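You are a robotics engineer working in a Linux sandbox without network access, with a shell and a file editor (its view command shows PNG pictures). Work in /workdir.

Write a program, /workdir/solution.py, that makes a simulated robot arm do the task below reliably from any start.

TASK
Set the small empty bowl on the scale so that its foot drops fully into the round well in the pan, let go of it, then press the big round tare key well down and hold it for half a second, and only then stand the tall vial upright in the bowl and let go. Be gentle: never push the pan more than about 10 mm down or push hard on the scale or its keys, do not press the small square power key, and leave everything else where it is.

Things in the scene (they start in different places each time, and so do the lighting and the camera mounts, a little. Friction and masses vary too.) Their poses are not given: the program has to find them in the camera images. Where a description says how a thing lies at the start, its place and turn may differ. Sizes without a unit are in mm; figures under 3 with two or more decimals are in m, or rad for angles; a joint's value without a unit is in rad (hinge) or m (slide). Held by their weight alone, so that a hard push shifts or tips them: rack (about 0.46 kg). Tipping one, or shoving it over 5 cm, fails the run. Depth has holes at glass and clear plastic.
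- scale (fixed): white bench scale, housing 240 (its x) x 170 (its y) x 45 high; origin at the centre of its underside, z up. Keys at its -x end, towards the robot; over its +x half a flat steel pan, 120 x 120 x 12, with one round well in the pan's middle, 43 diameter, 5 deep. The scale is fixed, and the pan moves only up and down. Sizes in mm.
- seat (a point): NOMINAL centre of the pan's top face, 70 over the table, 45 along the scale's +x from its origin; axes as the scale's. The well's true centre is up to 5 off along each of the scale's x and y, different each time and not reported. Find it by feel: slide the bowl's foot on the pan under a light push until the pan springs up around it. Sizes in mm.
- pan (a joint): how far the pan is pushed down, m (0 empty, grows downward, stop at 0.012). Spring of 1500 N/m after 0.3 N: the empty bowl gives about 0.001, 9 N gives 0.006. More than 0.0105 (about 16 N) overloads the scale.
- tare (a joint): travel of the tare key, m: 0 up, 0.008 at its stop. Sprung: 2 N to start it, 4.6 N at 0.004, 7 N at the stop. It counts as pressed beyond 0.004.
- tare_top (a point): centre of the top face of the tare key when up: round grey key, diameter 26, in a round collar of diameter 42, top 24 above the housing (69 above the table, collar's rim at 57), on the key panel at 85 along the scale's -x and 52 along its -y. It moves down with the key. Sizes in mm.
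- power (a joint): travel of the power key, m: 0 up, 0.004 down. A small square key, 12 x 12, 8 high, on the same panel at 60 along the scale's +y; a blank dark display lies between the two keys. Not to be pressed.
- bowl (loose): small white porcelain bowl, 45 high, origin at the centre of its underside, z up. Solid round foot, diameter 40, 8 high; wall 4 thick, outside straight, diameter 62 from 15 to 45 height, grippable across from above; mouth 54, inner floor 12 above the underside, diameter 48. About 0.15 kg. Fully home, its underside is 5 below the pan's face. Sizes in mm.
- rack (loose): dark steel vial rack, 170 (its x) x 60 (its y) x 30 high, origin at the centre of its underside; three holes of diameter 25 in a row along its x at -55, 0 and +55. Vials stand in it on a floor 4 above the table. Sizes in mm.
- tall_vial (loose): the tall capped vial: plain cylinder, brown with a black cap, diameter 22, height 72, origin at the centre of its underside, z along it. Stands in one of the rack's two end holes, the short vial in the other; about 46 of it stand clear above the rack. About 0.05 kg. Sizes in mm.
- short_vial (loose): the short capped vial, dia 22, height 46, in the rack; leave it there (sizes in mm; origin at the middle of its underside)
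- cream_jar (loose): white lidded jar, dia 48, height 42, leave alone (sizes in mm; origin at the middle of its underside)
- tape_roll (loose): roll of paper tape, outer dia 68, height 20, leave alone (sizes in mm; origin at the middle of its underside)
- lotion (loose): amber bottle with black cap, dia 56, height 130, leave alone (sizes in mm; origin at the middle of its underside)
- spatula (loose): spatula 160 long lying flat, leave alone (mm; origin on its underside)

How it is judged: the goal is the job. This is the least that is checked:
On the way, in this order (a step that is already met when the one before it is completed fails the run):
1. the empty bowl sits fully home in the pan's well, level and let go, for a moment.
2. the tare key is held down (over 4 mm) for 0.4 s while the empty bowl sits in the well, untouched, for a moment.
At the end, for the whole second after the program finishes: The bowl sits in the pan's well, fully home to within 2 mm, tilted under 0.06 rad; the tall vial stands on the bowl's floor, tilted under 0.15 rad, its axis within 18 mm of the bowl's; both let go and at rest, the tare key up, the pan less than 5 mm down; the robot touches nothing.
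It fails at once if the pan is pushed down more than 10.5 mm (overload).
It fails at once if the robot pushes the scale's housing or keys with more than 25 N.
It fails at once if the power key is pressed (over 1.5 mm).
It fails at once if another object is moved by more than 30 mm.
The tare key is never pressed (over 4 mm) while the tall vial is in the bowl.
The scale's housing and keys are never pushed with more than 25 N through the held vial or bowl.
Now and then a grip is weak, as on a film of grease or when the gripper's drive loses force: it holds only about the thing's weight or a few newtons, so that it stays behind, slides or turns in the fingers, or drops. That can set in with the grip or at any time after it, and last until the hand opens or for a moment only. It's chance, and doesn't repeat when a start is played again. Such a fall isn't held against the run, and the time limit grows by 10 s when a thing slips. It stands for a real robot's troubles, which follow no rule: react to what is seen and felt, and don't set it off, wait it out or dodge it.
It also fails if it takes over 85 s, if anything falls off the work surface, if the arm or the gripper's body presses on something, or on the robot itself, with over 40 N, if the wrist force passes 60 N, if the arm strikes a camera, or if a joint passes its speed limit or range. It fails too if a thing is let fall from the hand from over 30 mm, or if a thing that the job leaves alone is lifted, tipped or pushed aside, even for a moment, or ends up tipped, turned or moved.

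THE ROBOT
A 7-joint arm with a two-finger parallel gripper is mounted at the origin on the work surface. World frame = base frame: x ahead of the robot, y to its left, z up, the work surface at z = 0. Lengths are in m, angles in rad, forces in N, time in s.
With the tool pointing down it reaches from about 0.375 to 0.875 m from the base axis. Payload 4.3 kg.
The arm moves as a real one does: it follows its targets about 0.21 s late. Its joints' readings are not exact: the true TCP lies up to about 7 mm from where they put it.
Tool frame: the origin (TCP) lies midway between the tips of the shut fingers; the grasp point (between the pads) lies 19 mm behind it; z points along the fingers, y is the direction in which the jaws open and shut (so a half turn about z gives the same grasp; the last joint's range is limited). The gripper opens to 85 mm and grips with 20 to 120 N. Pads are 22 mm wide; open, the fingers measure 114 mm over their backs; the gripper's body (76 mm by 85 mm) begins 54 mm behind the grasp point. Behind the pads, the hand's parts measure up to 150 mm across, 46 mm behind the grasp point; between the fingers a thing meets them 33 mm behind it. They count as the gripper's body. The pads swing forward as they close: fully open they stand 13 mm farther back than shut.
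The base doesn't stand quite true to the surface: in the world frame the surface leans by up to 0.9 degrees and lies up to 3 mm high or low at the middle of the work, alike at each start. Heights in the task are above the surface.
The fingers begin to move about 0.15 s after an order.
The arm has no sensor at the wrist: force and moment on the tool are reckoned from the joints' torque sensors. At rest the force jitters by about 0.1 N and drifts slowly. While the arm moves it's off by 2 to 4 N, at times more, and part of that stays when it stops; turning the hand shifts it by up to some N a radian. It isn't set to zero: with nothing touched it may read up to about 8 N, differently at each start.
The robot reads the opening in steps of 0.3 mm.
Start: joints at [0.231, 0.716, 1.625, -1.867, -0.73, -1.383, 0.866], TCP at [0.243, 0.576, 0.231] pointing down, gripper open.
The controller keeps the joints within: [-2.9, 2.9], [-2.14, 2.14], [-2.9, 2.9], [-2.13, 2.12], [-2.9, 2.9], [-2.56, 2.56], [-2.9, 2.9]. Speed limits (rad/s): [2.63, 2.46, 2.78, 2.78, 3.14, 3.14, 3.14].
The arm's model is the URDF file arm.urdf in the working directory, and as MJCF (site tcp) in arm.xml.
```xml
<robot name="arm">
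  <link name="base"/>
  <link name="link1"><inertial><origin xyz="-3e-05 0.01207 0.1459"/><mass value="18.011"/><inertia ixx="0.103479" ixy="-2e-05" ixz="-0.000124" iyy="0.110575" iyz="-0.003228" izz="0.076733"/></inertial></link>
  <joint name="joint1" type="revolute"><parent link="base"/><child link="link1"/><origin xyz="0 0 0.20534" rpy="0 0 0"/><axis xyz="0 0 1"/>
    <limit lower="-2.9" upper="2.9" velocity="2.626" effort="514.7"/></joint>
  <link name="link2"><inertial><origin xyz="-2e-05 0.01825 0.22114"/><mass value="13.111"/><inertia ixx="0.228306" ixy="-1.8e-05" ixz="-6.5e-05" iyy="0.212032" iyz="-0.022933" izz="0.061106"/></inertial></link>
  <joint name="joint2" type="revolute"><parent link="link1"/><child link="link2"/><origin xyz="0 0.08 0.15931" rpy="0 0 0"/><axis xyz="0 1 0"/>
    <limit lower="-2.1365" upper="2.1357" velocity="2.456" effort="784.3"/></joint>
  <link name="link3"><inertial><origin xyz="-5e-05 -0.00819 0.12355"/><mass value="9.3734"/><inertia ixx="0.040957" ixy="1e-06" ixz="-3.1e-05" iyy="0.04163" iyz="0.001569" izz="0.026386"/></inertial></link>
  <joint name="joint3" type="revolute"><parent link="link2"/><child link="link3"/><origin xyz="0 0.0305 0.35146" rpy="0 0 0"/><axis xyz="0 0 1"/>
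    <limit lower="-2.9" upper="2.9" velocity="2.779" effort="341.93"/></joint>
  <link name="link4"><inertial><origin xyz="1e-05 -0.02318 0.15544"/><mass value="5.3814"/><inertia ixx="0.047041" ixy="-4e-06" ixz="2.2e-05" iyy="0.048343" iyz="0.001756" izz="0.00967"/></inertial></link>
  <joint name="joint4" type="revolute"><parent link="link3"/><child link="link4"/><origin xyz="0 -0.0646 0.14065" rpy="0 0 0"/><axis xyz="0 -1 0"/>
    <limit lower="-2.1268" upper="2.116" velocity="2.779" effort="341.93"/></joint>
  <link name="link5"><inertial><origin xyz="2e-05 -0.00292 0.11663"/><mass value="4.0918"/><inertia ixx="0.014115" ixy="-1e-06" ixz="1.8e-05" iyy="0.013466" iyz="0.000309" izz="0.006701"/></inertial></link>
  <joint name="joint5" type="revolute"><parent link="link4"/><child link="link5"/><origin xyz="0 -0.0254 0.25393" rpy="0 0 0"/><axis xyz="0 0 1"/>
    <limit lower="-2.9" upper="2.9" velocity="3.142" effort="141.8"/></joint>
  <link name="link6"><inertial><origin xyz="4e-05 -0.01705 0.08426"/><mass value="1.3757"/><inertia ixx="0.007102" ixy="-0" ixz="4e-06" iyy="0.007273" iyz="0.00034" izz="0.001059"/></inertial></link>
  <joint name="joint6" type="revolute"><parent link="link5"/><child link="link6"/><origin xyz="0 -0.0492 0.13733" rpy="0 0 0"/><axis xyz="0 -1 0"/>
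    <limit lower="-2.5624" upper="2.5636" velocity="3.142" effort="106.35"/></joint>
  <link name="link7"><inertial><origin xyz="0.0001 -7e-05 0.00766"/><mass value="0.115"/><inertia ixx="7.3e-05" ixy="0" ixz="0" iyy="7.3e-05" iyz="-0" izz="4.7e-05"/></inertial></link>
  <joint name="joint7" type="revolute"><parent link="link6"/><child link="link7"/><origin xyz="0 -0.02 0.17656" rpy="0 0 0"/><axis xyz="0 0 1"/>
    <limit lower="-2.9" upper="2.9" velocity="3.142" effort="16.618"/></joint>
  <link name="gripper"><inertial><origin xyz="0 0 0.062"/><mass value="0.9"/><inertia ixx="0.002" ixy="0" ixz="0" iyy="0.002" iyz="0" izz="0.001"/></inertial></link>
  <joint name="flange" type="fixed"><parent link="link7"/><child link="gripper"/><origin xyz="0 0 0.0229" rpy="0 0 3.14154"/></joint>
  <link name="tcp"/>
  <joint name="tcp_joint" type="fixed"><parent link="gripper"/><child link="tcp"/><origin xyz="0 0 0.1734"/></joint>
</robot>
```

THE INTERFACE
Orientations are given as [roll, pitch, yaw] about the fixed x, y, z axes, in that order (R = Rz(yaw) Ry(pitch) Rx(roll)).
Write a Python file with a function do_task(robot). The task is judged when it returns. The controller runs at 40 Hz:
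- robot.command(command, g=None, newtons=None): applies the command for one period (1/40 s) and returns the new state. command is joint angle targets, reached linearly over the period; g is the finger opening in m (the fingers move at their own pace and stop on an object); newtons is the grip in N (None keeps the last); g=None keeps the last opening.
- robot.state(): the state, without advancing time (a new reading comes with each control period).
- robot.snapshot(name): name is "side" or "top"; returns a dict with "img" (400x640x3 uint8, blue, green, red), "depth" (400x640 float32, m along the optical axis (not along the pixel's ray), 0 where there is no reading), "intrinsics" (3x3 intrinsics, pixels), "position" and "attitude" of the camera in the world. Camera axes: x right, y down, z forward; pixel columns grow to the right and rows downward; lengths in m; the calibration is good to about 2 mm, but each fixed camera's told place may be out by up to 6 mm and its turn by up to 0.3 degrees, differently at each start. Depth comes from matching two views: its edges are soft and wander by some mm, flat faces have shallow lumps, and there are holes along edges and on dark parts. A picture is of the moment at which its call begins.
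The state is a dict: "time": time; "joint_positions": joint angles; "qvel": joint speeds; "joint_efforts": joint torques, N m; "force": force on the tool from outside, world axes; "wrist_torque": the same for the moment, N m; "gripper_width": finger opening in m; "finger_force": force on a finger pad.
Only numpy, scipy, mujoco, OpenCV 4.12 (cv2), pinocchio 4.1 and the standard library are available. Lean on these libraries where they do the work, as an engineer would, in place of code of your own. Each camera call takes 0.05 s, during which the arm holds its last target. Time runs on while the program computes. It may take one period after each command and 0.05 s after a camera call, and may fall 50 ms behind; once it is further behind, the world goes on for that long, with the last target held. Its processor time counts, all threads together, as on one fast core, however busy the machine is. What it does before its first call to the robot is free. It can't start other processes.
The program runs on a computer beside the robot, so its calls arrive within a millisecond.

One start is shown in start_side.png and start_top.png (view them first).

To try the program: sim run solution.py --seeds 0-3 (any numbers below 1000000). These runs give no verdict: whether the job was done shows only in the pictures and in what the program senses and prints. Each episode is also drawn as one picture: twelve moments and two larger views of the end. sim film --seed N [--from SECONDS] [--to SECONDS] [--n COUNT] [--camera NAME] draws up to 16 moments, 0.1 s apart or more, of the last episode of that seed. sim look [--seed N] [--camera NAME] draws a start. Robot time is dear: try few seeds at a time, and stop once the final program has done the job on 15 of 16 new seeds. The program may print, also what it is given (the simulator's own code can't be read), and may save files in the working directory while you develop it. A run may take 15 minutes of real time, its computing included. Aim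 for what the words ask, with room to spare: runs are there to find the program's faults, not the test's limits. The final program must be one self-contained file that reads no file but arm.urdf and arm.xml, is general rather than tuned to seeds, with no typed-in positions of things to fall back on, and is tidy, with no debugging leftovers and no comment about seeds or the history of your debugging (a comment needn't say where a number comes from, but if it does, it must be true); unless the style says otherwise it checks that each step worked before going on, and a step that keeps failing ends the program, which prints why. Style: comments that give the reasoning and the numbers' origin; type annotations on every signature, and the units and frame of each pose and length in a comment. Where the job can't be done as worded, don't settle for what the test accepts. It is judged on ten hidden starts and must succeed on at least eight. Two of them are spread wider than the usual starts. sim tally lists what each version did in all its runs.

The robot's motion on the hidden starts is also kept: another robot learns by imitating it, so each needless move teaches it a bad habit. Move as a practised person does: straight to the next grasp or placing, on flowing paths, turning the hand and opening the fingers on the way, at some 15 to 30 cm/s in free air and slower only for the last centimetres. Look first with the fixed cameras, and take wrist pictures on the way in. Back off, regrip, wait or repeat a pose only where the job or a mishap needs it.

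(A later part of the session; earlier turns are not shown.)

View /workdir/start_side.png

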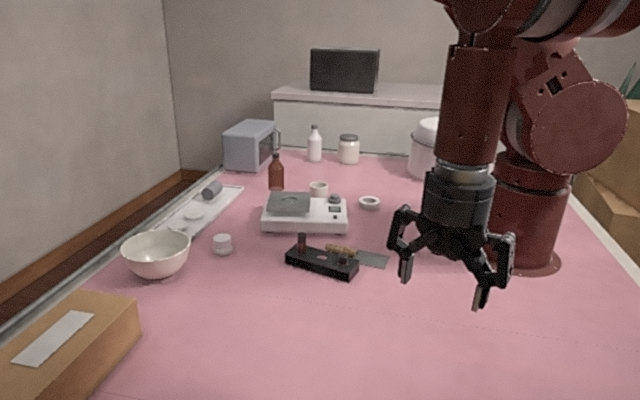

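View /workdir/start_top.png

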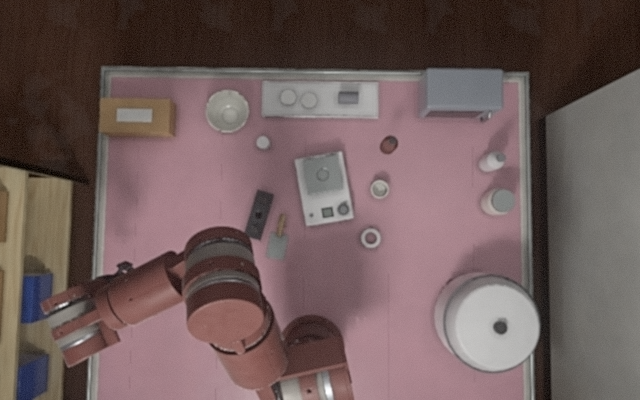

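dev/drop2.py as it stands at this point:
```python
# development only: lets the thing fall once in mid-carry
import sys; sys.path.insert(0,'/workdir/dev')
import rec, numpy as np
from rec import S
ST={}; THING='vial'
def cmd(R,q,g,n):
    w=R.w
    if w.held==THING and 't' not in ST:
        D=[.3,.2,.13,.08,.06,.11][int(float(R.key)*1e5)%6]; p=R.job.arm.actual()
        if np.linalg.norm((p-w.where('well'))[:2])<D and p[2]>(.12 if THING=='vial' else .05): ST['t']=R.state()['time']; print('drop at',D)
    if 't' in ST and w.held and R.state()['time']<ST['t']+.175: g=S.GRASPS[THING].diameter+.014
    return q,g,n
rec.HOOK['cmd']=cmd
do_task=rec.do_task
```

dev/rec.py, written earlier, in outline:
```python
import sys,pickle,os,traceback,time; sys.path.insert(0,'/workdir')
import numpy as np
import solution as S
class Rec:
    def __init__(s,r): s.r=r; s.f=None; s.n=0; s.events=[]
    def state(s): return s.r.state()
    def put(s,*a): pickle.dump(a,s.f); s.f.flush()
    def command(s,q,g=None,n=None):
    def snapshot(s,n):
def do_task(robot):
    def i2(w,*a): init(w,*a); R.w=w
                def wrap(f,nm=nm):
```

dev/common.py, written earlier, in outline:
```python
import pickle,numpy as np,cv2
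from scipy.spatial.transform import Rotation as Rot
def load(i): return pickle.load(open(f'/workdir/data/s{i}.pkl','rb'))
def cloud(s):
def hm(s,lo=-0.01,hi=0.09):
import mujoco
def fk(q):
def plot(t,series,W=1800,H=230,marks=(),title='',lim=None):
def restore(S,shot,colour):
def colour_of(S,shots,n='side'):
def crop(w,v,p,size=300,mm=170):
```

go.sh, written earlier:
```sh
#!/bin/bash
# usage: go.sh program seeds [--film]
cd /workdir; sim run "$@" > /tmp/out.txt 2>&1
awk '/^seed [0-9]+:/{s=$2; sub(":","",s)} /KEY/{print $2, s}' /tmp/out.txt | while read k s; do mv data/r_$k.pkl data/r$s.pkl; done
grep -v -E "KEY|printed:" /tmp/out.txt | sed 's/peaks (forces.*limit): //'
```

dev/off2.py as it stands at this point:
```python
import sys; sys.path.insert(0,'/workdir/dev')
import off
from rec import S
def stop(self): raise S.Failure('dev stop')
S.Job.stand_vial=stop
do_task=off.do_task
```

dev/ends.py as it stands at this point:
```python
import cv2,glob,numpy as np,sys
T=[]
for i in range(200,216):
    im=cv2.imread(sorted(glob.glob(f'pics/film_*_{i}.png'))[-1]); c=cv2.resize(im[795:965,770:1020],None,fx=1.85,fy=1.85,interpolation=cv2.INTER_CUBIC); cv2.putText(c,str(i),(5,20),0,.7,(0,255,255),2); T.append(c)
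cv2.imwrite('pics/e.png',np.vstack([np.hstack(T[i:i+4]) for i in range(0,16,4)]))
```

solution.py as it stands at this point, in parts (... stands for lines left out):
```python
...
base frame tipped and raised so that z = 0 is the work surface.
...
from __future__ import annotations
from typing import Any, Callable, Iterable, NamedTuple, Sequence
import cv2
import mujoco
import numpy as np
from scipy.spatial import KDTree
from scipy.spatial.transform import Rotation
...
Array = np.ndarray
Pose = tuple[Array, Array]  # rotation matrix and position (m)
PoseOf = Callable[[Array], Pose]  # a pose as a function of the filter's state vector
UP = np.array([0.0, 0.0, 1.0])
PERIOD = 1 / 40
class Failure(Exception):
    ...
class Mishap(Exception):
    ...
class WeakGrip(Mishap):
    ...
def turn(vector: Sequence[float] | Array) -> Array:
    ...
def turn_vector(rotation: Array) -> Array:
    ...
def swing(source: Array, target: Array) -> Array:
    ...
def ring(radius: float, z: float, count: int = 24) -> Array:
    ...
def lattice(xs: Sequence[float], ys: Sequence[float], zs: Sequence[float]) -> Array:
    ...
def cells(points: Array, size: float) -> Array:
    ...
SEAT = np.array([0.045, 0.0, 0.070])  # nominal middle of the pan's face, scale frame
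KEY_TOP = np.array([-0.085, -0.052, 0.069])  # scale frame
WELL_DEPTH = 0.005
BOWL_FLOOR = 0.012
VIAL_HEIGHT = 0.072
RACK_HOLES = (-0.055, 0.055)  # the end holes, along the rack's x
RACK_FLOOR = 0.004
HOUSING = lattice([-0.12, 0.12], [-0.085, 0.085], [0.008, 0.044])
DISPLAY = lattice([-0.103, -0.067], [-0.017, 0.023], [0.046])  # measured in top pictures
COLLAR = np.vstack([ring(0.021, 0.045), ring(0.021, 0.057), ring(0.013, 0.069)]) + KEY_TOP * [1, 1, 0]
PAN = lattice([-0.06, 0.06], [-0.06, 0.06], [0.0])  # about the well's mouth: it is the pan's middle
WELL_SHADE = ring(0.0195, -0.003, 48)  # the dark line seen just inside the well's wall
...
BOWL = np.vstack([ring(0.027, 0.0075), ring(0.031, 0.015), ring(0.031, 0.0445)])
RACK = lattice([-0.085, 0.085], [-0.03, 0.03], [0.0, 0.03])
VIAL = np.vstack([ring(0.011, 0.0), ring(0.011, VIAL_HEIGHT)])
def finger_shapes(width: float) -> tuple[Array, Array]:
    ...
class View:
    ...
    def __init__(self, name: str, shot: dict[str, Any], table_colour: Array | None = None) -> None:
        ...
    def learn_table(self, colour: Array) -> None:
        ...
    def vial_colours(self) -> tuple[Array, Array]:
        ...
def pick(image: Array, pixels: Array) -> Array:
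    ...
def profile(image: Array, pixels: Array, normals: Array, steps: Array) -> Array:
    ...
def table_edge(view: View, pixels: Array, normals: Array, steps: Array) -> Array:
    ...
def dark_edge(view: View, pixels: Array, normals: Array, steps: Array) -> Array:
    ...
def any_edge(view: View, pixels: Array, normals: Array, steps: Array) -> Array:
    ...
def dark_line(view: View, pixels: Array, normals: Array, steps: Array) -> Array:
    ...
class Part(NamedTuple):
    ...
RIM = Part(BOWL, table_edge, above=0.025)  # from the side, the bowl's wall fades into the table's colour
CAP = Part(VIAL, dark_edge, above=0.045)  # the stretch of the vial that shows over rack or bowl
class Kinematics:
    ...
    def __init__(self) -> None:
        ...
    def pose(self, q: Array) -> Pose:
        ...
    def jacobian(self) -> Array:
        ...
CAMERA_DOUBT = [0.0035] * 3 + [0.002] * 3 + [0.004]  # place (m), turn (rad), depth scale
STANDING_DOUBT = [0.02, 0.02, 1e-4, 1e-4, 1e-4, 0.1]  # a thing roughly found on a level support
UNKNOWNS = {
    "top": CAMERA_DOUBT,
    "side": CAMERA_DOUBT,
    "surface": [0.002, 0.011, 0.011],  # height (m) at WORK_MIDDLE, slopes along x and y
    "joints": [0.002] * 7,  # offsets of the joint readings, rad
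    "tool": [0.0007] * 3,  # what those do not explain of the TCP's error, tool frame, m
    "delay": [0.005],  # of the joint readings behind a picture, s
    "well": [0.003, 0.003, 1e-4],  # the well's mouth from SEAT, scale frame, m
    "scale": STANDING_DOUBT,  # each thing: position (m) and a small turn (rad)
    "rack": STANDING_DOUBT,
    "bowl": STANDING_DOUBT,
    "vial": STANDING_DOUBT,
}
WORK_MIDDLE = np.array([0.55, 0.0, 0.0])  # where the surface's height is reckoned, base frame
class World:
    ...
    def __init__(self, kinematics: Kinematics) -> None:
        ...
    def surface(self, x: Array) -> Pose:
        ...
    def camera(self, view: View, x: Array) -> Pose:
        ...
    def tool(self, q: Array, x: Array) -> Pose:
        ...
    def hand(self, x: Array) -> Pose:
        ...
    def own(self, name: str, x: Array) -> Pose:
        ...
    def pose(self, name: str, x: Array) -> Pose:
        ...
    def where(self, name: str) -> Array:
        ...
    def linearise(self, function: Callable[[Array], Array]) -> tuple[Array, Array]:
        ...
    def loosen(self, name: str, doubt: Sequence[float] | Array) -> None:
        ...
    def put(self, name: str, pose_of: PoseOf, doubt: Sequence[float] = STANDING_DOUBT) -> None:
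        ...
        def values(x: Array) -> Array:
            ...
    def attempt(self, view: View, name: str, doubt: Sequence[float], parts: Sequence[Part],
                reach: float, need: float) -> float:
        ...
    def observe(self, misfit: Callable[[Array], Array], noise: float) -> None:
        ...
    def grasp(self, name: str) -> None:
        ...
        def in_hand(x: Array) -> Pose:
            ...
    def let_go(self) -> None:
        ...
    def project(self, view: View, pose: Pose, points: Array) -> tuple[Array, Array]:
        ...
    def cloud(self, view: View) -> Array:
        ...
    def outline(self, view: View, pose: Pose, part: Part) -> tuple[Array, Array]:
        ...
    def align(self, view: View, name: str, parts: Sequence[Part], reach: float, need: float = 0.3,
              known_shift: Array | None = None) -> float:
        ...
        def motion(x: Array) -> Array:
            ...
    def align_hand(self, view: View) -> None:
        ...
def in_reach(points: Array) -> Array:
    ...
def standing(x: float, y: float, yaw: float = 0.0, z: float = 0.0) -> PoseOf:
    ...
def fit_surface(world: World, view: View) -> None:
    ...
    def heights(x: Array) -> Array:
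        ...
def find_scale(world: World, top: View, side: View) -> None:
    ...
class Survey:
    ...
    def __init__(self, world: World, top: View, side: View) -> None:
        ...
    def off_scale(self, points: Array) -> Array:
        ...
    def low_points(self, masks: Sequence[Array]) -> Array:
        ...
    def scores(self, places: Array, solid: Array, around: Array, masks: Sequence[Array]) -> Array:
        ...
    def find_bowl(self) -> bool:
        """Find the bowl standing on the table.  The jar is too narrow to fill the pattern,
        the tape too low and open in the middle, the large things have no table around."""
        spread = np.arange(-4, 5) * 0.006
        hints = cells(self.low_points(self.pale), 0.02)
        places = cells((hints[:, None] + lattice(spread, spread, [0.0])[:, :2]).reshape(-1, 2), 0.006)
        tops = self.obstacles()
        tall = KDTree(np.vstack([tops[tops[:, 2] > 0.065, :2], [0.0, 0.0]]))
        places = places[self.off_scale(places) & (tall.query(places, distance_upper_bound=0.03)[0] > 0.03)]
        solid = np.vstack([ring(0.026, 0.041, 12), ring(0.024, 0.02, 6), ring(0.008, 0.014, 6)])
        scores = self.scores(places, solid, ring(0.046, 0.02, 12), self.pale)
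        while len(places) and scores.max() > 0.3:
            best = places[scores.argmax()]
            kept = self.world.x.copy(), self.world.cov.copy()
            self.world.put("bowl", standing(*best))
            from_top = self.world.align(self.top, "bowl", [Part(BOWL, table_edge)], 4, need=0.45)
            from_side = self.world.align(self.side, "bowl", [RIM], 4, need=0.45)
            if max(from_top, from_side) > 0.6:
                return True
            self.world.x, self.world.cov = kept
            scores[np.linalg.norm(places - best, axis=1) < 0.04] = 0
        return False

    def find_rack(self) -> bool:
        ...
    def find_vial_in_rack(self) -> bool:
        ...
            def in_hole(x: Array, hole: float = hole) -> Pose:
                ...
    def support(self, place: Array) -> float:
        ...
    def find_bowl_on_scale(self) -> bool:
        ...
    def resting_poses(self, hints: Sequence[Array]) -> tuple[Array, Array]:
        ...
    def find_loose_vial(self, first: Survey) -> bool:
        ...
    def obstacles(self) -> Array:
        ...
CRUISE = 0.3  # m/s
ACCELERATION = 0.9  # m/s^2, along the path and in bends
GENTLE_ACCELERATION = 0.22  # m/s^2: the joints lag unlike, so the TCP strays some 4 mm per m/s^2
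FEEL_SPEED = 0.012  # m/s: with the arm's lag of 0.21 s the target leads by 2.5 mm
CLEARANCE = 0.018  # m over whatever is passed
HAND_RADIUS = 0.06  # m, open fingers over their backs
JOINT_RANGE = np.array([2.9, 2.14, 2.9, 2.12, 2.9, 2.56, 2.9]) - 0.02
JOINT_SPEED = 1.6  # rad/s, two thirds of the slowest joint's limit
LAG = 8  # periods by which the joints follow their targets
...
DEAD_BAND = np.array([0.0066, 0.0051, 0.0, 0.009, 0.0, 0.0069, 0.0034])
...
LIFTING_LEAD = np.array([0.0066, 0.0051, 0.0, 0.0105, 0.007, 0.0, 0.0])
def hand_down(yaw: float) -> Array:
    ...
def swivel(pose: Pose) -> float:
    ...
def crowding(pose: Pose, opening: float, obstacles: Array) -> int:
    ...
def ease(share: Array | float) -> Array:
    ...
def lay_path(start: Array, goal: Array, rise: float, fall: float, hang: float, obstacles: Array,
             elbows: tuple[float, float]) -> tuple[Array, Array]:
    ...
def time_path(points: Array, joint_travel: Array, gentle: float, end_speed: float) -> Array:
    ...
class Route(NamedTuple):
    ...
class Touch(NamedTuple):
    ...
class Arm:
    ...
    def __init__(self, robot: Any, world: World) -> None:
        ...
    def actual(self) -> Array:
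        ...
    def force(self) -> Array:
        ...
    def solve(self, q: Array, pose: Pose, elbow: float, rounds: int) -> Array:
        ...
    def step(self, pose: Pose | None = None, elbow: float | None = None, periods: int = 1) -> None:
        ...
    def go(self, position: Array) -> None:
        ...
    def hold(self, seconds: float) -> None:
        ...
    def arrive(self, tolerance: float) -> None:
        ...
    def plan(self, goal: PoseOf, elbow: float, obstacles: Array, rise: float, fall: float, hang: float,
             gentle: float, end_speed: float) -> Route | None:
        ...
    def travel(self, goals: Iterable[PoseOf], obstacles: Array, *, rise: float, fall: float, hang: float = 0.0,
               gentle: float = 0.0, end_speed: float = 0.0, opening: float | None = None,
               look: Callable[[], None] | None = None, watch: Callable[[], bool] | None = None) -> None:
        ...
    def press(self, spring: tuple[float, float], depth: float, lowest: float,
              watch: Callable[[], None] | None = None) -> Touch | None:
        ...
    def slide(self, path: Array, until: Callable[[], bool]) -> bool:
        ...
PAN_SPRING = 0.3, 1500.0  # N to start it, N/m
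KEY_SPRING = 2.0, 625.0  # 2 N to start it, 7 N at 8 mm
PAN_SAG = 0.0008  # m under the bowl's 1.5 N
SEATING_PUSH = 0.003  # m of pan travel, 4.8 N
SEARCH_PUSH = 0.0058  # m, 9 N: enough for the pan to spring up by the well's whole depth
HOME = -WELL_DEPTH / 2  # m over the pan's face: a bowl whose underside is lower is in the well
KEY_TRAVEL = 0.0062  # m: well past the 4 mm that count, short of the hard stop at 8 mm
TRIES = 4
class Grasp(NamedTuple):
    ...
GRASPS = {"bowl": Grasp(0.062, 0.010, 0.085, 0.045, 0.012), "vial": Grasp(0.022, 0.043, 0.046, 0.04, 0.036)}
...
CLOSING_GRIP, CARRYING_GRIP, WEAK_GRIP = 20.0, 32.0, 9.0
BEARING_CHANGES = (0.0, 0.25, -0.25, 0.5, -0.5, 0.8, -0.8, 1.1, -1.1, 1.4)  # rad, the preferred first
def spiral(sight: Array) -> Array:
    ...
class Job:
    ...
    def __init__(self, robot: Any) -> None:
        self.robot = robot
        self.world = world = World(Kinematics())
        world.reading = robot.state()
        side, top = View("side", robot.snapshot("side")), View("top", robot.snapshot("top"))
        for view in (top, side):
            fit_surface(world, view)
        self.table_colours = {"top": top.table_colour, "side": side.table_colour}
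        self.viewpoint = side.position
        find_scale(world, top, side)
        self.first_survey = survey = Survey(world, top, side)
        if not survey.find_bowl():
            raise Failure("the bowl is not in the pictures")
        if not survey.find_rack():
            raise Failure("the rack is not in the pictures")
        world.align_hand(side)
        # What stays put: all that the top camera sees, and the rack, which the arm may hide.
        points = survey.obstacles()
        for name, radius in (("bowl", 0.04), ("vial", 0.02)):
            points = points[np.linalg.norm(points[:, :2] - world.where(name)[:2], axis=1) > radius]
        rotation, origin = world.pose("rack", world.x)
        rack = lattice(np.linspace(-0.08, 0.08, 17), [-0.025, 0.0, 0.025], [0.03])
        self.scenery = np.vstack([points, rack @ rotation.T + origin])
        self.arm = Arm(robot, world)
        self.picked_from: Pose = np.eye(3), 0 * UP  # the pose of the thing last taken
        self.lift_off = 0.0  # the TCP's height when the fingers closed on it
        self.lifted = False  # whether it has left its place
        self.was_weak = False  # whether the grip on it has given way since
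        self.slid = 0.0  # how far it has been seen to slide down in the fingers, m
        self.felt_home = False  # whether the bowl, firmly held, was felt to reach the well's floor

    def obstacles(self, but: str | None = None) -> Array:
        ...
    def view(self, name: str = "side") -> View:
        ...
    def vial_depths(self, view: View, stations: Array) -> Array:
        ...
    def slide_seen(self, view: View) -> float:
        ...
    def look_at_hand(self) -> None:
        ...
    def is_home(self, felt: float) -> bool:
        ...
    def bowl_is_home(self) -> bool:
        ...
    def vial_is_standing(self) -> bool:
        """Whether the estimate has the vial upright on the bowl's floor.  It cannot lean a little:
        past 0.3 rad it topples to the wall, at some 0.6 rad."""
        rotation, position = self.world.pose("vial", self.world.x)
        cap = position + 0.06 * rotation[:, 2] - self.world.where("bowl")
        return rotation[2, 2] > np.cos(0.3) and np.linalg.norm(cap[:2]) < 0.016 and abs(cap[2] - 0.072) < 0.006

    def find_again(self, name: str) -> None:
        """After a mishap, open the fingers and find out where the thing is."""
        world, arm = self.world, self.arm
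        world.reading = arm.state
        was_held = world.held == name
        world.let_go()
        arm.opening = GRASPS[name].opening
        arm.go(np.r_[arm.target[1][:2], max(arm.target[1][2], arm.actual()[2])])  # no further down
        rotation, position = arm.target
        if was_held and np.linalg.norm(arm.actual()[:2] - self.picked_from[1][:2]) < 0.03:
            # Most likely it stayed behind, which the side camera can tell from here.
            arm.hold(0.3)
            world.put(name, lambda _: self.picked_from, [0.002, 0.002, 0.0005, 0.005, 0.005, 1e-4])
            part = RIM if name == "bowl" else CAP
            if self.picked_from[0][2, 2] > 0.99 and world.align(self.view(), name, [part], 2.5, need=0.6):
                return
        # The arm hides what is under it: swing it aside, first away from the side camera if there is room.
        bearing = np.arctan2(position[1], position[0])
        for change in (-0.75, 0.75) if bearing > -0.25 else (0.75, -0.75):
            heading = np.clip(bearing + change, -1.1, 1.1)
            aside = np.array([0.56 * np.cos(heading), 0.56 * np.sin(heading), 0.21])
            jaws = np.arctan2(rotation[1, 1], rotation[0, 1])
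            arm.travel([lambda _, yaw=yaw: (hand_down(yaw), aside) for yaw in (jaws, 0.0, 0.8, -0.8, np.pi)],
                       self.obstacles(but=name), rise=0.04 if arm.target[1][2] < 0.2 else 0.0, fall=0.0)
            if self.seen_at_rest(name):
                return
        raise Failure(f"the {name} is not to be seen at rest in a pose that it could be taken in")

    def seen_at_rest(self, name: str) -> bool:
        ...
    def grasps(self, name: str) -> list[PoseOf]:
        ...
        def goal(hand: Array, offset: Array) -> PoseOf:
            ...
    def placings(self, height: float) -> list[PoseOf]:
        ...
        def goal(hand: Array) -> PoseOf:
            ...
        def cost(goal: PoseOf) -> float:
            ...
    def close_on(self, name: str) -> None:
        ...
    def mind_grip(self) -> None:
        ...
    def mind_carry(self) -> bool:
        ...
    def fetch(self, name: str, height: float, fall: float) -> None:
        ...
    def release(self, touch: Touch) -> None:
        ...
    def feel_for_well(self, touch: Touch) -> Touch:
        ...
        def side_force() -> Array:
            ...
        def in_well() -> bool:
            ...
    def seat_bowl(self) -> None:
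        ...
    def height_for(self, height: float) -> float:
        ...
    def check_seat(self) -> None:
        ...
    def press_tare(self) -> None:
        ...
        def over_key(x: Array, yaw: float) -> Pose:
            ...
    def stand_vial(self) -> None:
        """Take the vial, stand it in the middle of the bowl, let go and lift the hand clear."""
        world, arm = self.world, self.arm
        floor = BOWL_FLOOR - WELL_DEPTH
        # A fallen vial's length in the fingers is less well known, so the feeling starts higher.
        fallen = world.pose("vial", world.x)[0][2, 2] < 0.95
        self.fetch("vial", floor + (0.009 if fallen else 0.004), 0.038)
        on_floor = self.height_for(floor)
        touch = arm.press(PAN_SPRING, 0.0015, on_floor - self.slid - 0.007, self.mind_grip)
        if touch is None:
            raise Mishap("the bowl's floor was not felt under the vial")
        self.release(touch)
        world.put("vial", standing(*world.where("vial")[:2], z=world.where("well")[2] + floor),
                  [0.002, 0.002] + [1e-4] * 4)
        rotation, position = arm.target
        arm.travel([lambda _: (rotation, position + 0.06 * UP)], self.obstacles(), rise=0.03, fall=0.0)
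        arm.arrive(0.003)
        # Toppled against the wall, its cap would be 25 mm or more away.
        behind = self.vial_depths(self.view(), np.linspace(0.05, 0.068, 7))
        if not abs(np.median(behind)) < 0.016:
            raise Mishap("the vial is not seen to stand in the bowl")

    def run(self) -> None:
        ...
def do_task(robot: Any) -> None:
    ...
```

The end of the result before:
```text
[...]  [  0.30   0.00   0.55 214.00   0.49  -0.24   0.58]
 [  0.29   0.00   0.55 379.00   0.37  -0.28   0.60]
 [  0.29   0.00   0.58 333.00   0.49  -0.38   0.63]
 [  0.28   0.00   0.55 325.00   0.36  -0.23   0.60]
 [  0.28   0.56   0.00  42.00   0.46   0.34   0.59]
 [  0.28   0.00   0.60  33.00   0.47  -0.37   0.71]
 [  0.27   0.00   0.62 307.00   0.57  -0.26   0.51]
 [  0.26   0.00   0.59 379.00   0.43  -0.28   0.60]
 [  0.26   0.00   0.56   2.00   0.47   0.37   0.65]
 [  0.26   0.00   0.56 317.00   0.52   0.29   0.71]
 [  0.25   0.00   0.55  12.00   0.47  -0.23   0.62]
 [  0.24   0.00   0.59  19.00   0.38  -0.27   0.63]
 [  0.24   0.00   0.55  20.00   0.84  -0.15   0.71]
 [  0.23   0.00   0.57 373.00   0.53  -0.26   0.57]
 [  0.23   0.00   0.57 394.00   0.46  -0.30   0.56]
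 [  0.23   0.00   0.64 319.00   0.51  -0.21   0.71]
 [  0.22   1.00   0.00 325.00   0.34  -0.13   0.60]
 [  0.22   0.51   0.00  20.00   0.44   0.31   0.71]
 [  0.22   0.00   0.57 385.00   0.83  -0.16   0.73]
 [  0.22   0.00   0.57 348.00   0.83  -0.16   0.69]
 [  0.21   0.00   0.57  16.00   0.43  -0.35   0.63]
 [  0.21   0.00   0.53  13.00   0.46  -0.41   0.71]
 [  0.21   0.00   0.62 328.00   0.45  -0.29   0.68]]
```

```bash
cd /workdir && python - <<'E'
s=open('solution.py').read()
def rep(a,b):
    global s
    assert s.count(a)==1,(s.count(a),a)
    s=s.replace(a,b)
rep("scores.max() > 0.3:","scores.max() > 0.27:")
rep('''            if max(from_top, from_side) > 0.6:
                return True
''','''            # From the side, other things' edges can pass for its rim: that view decides only under the arm.
            hidden = pick(self.high[0], self.world.project(self.top, standing(*best)(self.world.x), BOWL)[0]).any()
            if from_top > 0.58 or (hidden and from_side > 0.6):
                return True
''')
a=s.index("        self.first_survey = survey"); b=s.index('        for name, radius in (("bowl", 0.04)')
s=s[:a]+'''        self.first_survey = Survey(world, top, side)
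        surveys = [self.first_survey]
        found = self.first_survey.find_bowl() and self.first_survey.find_rack()
        world.align_hand(side)
        self.arm = Arm(robot, world)
        if not found:
            print("the arm may be hiding the bowl or the rack: looking again with it aside")
            self.move_aside(-1.5, self.first_survey.obstacles())
            self.arm.arrive(0.003)
            surveys.append(Survey(world, self.view("top"), self.view()))
            if not any(survey.find_bowl() for survey in surveys):
                raise Failure("the bowl is not in the pictures")
            if not any(survey.find_rack() for survey in surveys):
                raise Failure("the rack with the tall vial is not in the pictures")
        # What stays put: all that the top camera sees, and the rack, which the arm may hide.
        points = np.vstack([survey.obstacles() for survey in surveys])
'''+s[b:]
rep('''        self.scenery = np.vstack([points, rack @ rotation.T + origin])
        self.arm = Arm(robot, world)
''','''        self.scenery = np.vstack([points, rack @ rotation.T + origin])
''')
a=s.index("        bearing = np.arctan2(position[1], position[0])\n"); b=s.index('            if self.seen_at_rest(name):')
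s=s[:a]+'''        for change in (-0.75, 1.5) if np.arctan2(position[1], position[0]) > -0.25 else (0.75, -1.5):
            self.move_aside(change, self.obstacles(but=name))
'''+s[b:]
rep('''        rotation, position = arm.target
        if was_held''','''        position = arm.target[1]
        if was_held''')
rep('''    def find_again(self''','''    def move_aside(self, change: float, obstacles: Array) -> None:
        """Swing the hand about the base by an angle (rad), high over everything."""
        rotation, position = self.arm.target
        bearing = np.clip(np.arctan2(position[1], position[0]) + change, -1.1, 1.1)
        aside = np.array([0.56 * np.cos(bearing), 0.56 * np.sin(bearing), 0.21])
        jaws = np.arctan2(rotation[1, 1], rotation[0, 1])
        self.arm.travel([lambda _, yaw=yaw: (hand_down(yaw), aside) for yaw in (jaws, 0.0, 0.8, -0.8, np.pi)],
                        obstacles, rise=0.04 if position[2] < 0.2 else 0.0, fall=0.0)

    def find_again(self''')
open('solution.py','w').write(s)
E
awk 'length>120' solution.py; OMP_NUM_THREADS=1 python dev/sv4.py | cut -c1-200
cat > dev/hide.py <<'E'
# development only: the first look misses the rack; later the vial is dropped
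import sys; sys.path.insert(0,'/workdir/dev')
import drop2
from rec import S
old=S.Survey.find_rack; first=[]
def f(self):
    if not first: first.append(self)
    return self is not first[0] and old(self)
S.Survey.find_rack=f
do_task=drop2.do_task
E
dev/go.sh dev/hide.py --seeds 363; sim run solution.py --seeds 214-215 | sed 's/peaks (forces.*limit): //' | grep -v -E "printed:"
```

```text
34 True True chi 2.3 sct 0.94 wet 0.75 scs 0.75 scs 0.84 wes 1.00 bot!0.39 bos 0.45 bot 0.92 bos 0.81 rat 0.85 ras 0.85 vis!0.57 vis!0.18 has 0.67
343 True True chi 3.3 sct 0.94 wet 0.79 scs 0.66 scs 0.56 wes 0.74 bot!0.38 bos!0.00 bot!0.23 bos!0.00 bot 0.78 bos 0.63 rat 0.94 ras 0.69 vis 0.90 has 0.65
sct [74.0 79.2 86.4 90.0 94.3 97.3]
wet [ 54.2  70.8  75.0  79.2  87.5 100.0]
scs [47.3 52.8 56.2 61.0 79.8 92.4]
wes [53.5 62.0 65.2 67.9 91.4 98.9]
bot [61.5 68.2 72.5 79.1 91.2 97.5]
bos [ 0.0 11.1 33.7 46.9 82.1 95.5]
rat [ 0.0 77.7 83.5 84.6 91.9 95.5]
ras [18.1 63.0 73.1 82.9 87.9 91.3]
vis [ 18.2  66.6  72.1  84.2 100.0 100.0]
has [37.5 40.5 45.2 53.8 69.6 76.8]
chi [1.7 2.3 3.0 3.4 3.7]
rack time [65.6 86.4]
bowl [0.0 0.0 0.0] [0.1 0.1 0.0] {214: array([611.4, 258.7,   0.1])}
well [0.0 0.0 0.0] [0.4 0.4 0.0] {214: array([  0.7, -17.8,  -0.1]), 215: array([-4.6,  2.4,  0.0]), 313: array([-1.5,  5.3,  0.1]), 336: array([-0.3, -2.8,  0.0]), 351: array([-0.8,  3.3, -0.0]), 363
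vial [0.0 0.0 0.0] [0.2 0.4 0.0] {215: array([24.6,  6.3, -0.0])}
seed 363: ran (32.57 s, 0.2 s of it while the program computed)
  {'wrist_N': 17.74, 'joint_speed': 0.58}
    the arm may be hiding the bowl or the rack: looking again with it aside
    the grip on the bowl is weak: taking it again
    the bowl is on the well's edge: feeling for the well
    the bowl's underside is felt 5.6 mm under the pan's face
    the tare key was held 6.0 mm down
    drop at 0.08
    the vial slipped out of the fingers: looking for it
    Done: the bowl is in the well, the scale is tared and the vial stands in the bowl.
seed 363 drawn, picture: /workdir/pics/film_222_363.png
1 run
seed 214: ran (20.61 s, 0.16 s of it while the program computed)
  {'wrist_N': 14.86, 'joint_speed': 0.55}
    the bowl is on the well's edge: feeling for the well
    the bowl's underside is felt 7.0 mm under the pan's face
    the tare key was held 6.0 mm down
    Done: the bowl is in the well, the scale is tared and the vial stands in the bowl.
seed 215: ran (23.5 s, 0.17 s of it while the program computed)
  {'wrist_N': 17.5, 'joint_speed': 0.37}
    the bowl is on the well's edge: feeling for the well
    the bowl's underside is felt 6.4 mm under the pan's face
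    the tare key was held 5.9 mm down
    Done: the bowl is in the well, the scale is tared and the vial stands in the bowl.
seed 214 drawn, picture: /workdir/pics/film_224_214.png
seed 215 drawn, picture: /workdir/pics/film_224_215.png
2 run
```

```bash
cd /workdir && cat > dev/dry.py <<'E'
import sys,os,glob,re; sys.path.insert(0,'/workdir')
from common import *
import solution as S
from multiprocessing import Pool
class Fake:
    def __init__(s,d): s.d=d; s.s=dict(d['s']); s.n=0; s.Q=[]
    def state(s): return s.s
    def snapshot(s,n): return s.d[n+'0']
    def command(s,q,g=None,n=None): s.n+=1; s.Q.append(np.array(q)); s.s=dict(s.s,joint_positions=np.array(q)); return s.s
def one(a):
    i,wide=a; r=Fake(load(i)); j=S.Job(r); w,arm=j.world,j.arm; g=np.random.default_rng(i)
    if wide:
        for n in ('scale','bowl','vial'):
            w.x[w.at[n]][:2]+=g.uniform(-.05,.05,2)
        w.x[w.at['scale']][5]+=g.uniform(-.3,.3)
        j.scenery=j.scenery[j.scenery[:,2]<.08]
    st=''
    try:
        for n,h,f in (('bowl',.003,.012),('vial',.011,.038)):
            G=S.GRASPS[n]; st='take '+n; arm.travel(j.grasps(n),j.obstacles(),rise=0 if n=='bowl' else .012,fall=G.fall); w.reading=arm.state; w.grasp(n)
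            st='place '+n; arm.travel(j.placings(h),j.obstacles(),rise=G.rise,fall=f,hang=G.height,gentle=G.rise-.008); w.reading=arm.state; w.let_go()
            if n=='bowl':
                st='key'; jaws=np.arctan2(arm.target[0][1,1],arm.target[0][0,1]); R,o=w.pose('scale',w.x); p=o+R@S.KEY_TOP
                arm.travel([lambda x,y=jaws+c:(S.hand_down(y),p) for c in S.BEARING_CHANGES],j.obstacles(),rise=.035,fall=.012)
    except S.Failure as e: return i,wide,st,str(e),[round(float(np.hypot(*w.own(n,w.x)[1][:2])),3) for n in('bowl','vial','scale')]
    return r.n/40,abs(np.diff(r.Q,axis=0)).max()*40
ids=sorted(int(re.findall(r'\d+',f)[0]) for f in glob.glob('data/s*.pkl'))
with Pool(4) as P: O=P.map(one,[(i,w) for w in(0,1) for i in ids])
for o in O:
    if len(o)>2: print(o)
A=np.array([o for o in O if len(o)==2]); print(len(A),np.percentile(A,[50,95,100],axis=0))
E
OMP_NUM_THREADS=1 python dev/dry.py
```

```text
296 [[11.975       1.61990999]
 [14.2875      1.64841633]
 [15.45        1.65471439]]
```

```bash
cd /workdir && for r in 500-503 504-507; do sim run solution.py --seeds $r | sed 's/peaks (forces.*limit): //' | grep -v -E "printed:|drawn"; done
```

```text
seed 500: ran (20.75 s, 0.2 s of it while the program computed)
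  {'wrist_N': 19.43, 'joint_speed': 0.38}
    the bowl is on the well's edge: feeling for the well
    the bowl's underside is felt 4.0 mm under the pan's face
    the tare key was held 6.2 mm down
    Done: the bowl is in the well, the scale is tared and the vial stands in the bowl.
seed 501: ran (17.78 s, 0.21 s of it while the program computed)
  {'wrist_N': 23.47, 'joint_speed': 0.59}
    the bowl's underside is felt 4.2 mm under the pan's face
    the tare key was held 5.9 mm down
    Done: the bowl is in the well, the scale is tared and the vial stands in the bowl.
seed 502: ran (21.8 s, 0.2 s of it while the program computed)
  {'wrist_N': 19.89, 'joint_speed': 0.35}
    the bowl's underside is felt 5.1 mm under the pan's face
    the tare key was held 6.1 mm down
    Done: the bowl is in the well, the scale is tared and the vial stands in the bowl.
seed 503: ran (21.12 s, 0.19 s of it while the program computed)
  {'wrist_N': 14.47, 'joint_speed': 0.59}
    the bowl is on the well's edge: feeling for the well
    the bowl's underside is felt 6.8 mm under the pan's face
    the tare key was held 6.2 mm down
    Done: the bowl is in the well, the scale is tared and the vial stands in the bowl.
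4 run
seed 504: ran (20.52 s, 0.22 s of it while the program computed)
  {'wrist_N': 21.06, 'joint_speed': 0.41}
    the bowl's underside is felt 4.1 mm under the pan's face
    the tare key was held 6.0 mm down
    Done: the bowl is in the well, the scale is tared and the vial stands in the bowl.
seed 505: ran (19.73 s, 0.21 s of it while the program computed)
  {'wrist_N': 19.98, 'joint_speed': 0.39}
    the bowl's underside is felt 5.1 mm under the pan's face
    the tare key was held 6.3 mm down
    Done: the bowl is in the well, the scale is tared and the vial stands in the bowl.
seed 506: ran (23.32 s, 0.19 s of it while the program computed)
  {'wrist_N': 22.26, 'joint_speed': 0.36}
    the bowl slipped out of the fingers: looking for it
    the bowl's underside is felt 5.1 mm under the pan's face
    the tare key was held 6.1 mm down
    Done: the bowl is in the well, the scale is tared and the vial stands in the bowl.
seed 507: ran (17.86 s, 0.18 s of it while the program computed)
  {'wrist_N': 18.15, 'joint_speed': 0.59}
    the bowl's underside is felt 4.1 mm under the pan's face
    the tare key was held 6.1 mm down
    Done: the bowl is in the well, the scale is tared and the vial stands in the bowl.
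4 run
```

```bash
cd /workdir && for r in 508-511 512-515; do sim run solution.py --seeds $r | sed 's/peaks (forces.*limit): //' | grep -v -E "printed:|drawn"; done; sim tally | tail -4; sed -i 's/range(200,216)/range(500,516)/' dev/ends.py; rm pics/e.png; python dev/ends.py
```

View /workdir/pics/e.png

```text
seed 508: ran (21.55 s, 0.17 s of it while the program computed)
  {'wrist_N': 18.94, 'joint_speed': 0.38}
    the bowl is on the well's edge: feeling for the well
    the bowl's underside is felt 5.4 mm under the pan's face
    the tare key was held 6.1 mm down
    Done: the bowl is in the well, the scale is tared and the vial stands in the bowl.
seed 509: ran (18.66 s, 0.21 s of it while the program computed)
  {'wrist_N': 17.3, 'joint_speed': 0.59}
    the bowl's underside is felt 4.0 mm under the pan's face
    the tare key was held 6.1 mm down
    Done: the bowl is in the well, the scale is tared and the vial stands in the bowl.
seed 510: ran (19.46 s, 0.18 s of it while the program computed)
  {'wrist_N': 17.12, 'joint_speed': 0.55}
    the bowl's underside is felt 4.0 mm under the pan's face
    the tare key was held 6.1 mm down
    the grip on the vial is weak: taking it again
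    Done: the bowl is in the well, the scale is tared and the vial stands in the bowl.
seed 511: ran (18.05 s, 0.17 s of it while the program computed)
  {'wrist_N': 16.97, 'joint_speed': 0.55}
    the bowl's underside is felt 4.3 mm under the pan's face
    the tare key was held 6.2 mm down
    Done: the bowl is in the well, the scale is tared and the vial stands in the bowl.
4 run
seed 512: ran (19.26 s, 0.18 s of it while the program computed)
  {'wrist_N': 15.77, 'joint_speed': 0.39}
    the bowl's underside is felt 5.0 mm under the pan's face
    the tare key was held 6.2 mm down
    Done: the bowl is in the well, the scale is tared and the vial stands in the bowl.
seed 513: ran (18.22 s, 0.17 s of it while the program computed)
  {'wrist_N': 13.73, 'joint_speed': 0.59}
    the bowl's underside is felt 5.0 mm under the pan's face
    the tare key was held 6.1 mm down
    Done: the bowl is in the well, the scale is tared and the vial stands in the bowl.
seed 514: ran (20.2 s, 0.2 s of it while the program computed)
  {'wrist_N': 18.09, 'joint_speed': 0.59}
    the bowl is on the well's edge: feeling for the well
    the bowl's underside is felt 4.9 mm under the pan's face
    the tare key was held 6.1 mm down
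    Done: the bowl is in the well, the scale is tared and the vial stands in the bowl.
seed 515: ran (21.12 s, 0.19 s of it while the program computed)
  {'wrist_N': 22.95, 'joint_speed': 0.35}
    the bowl's underside is felt 3.0 mm under the pan's face
    the tare key was held 6.1 mm down
    Done: the bowl is in the well, the scale is tared and the vial stands in the bowl.
4 run
version 14, dev/rec.py: 4 runs, on seeds 32-34,112; peak wrist force 19 N, highest fall 0 mm, largest shift of a thing to be left alone 3 mm
version 15, solution.py: 16 runs, on seeds 200-215; peak wrist force 65 N, highest fall 0 mm, largest shift of a thing to be left alone 3 mm
version 16, dev/hide.py: 1 runs, on seeds 363; peak wrist force 18 N, highest fall 36 mm, largest shift of a thing to be left alone 0 mm
version 17, solution.py as it stands: 18 runs, on seeds 214-215,500-515; peak wrist force 24 N, highest fall 0 mm, largest shift of a thing to be left alone 1 mm
```

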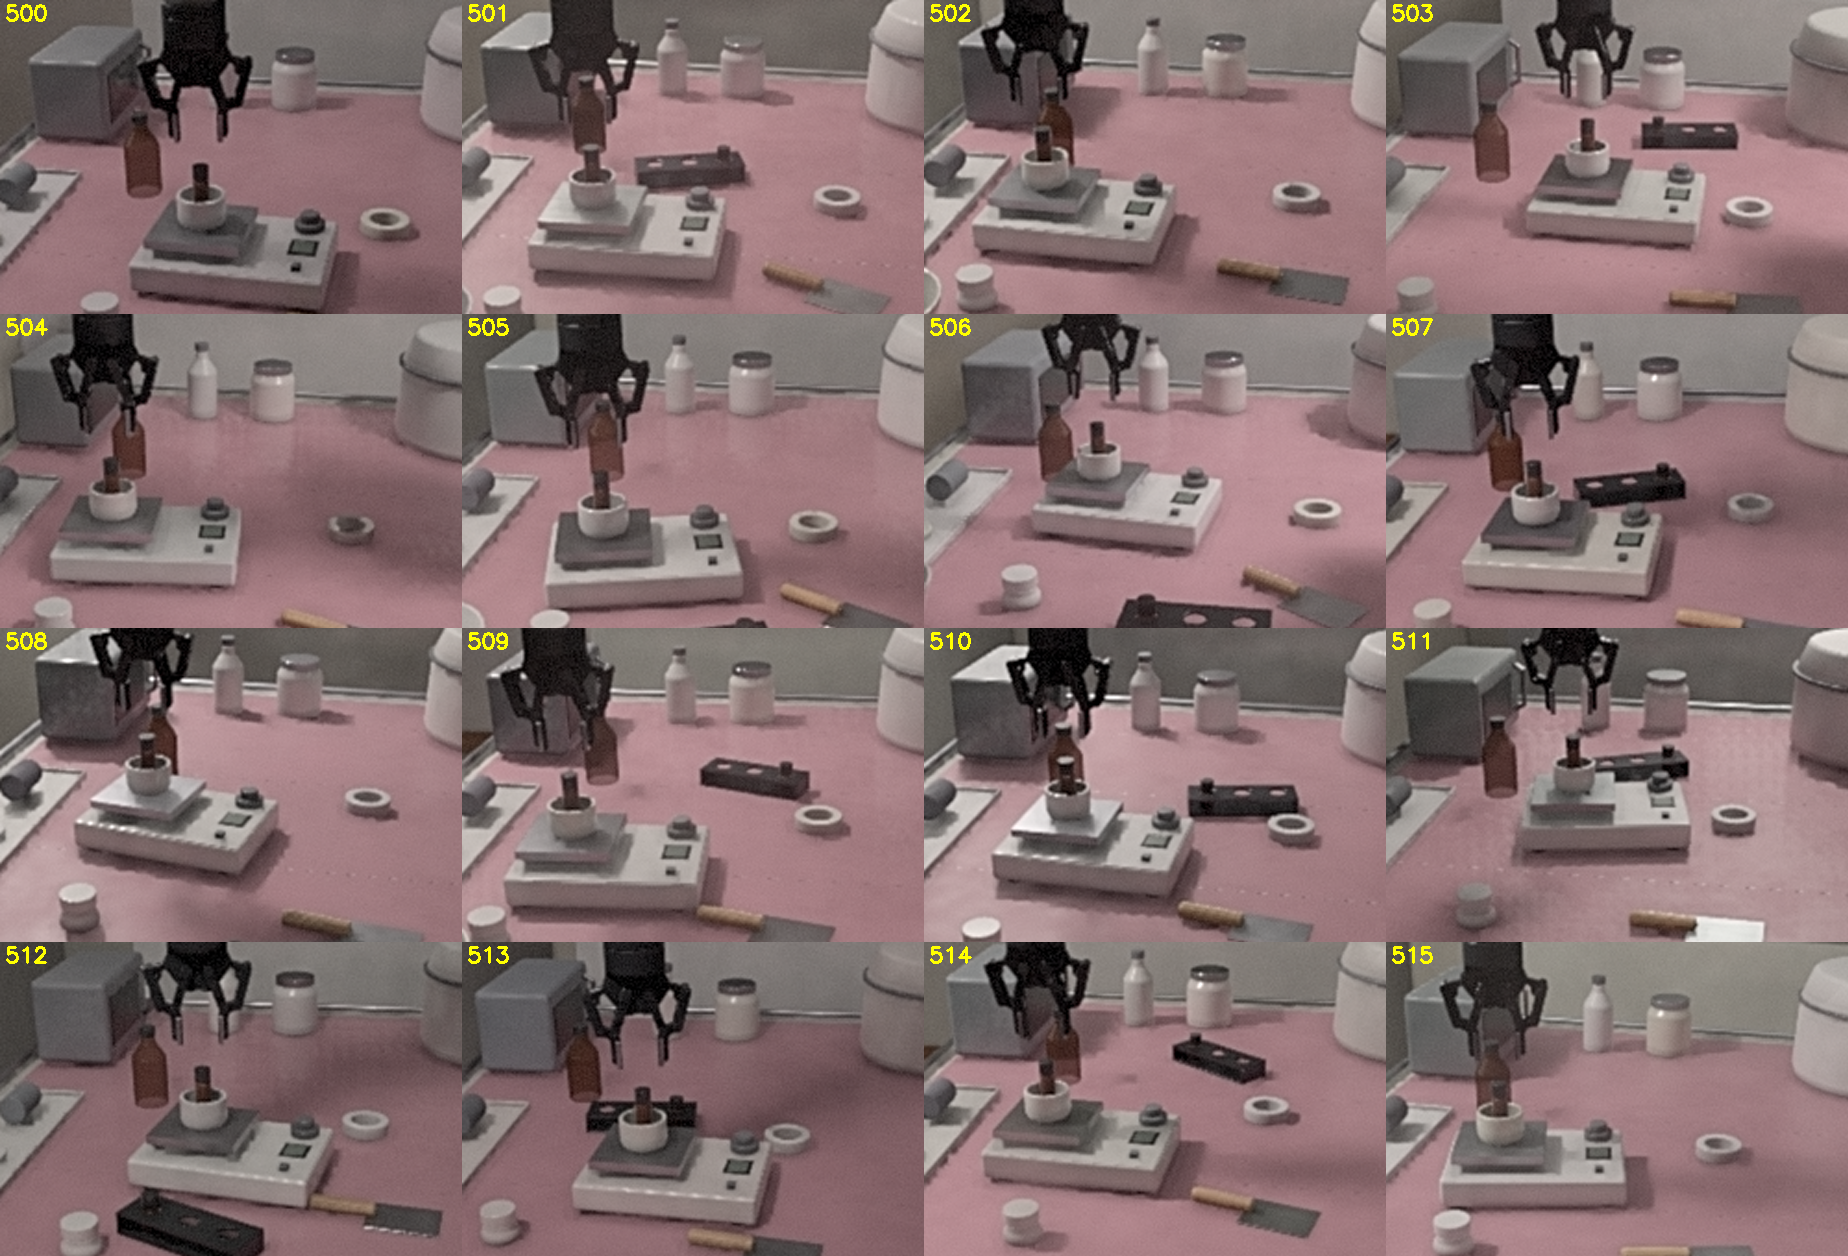

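```bash
cd /workdir && grep -n -i -E "seed|debug|todo|open\(|pickle" solution.py; grep -n "^import\|^from" solution.py; awk 'length>120' solution.py; wc -l solution.py; python - <<'E'
import ast,re
src=open('/workdir/solution.py').read()
for n in ast.walk(ast.parse(src)):
    if isinstance(n,ast.FunctionDef):
        if n.returns is None or any(a.annotation is None and a.arg!='self' for a in n.args.args+n.args.kwonlyargs): print('untyped',n.name)
        if len(re.findall(r'\b'+n.name+r'\b',src))<2: print('unreferenced',n.name)
E
sim tally | tail -1
```

```text
12:from __future__ import annotations
14:from typing import Any, Callable, Iterable, NamedTuple, Sequence
16:import cv2
17:import mujoco
18:import numpy as np
19:from scipy.spatial import KDTree
20:from scipy.spatial.transform import Rotation
1608 solution.py
unreferenced do_task
version 17, solution.py as it stands: 18 runs, on seeds 214-215,500-515; peak wrist force 24 N, highest fall 0 mm, largest shift of a thing to be left alone 1 mm
```

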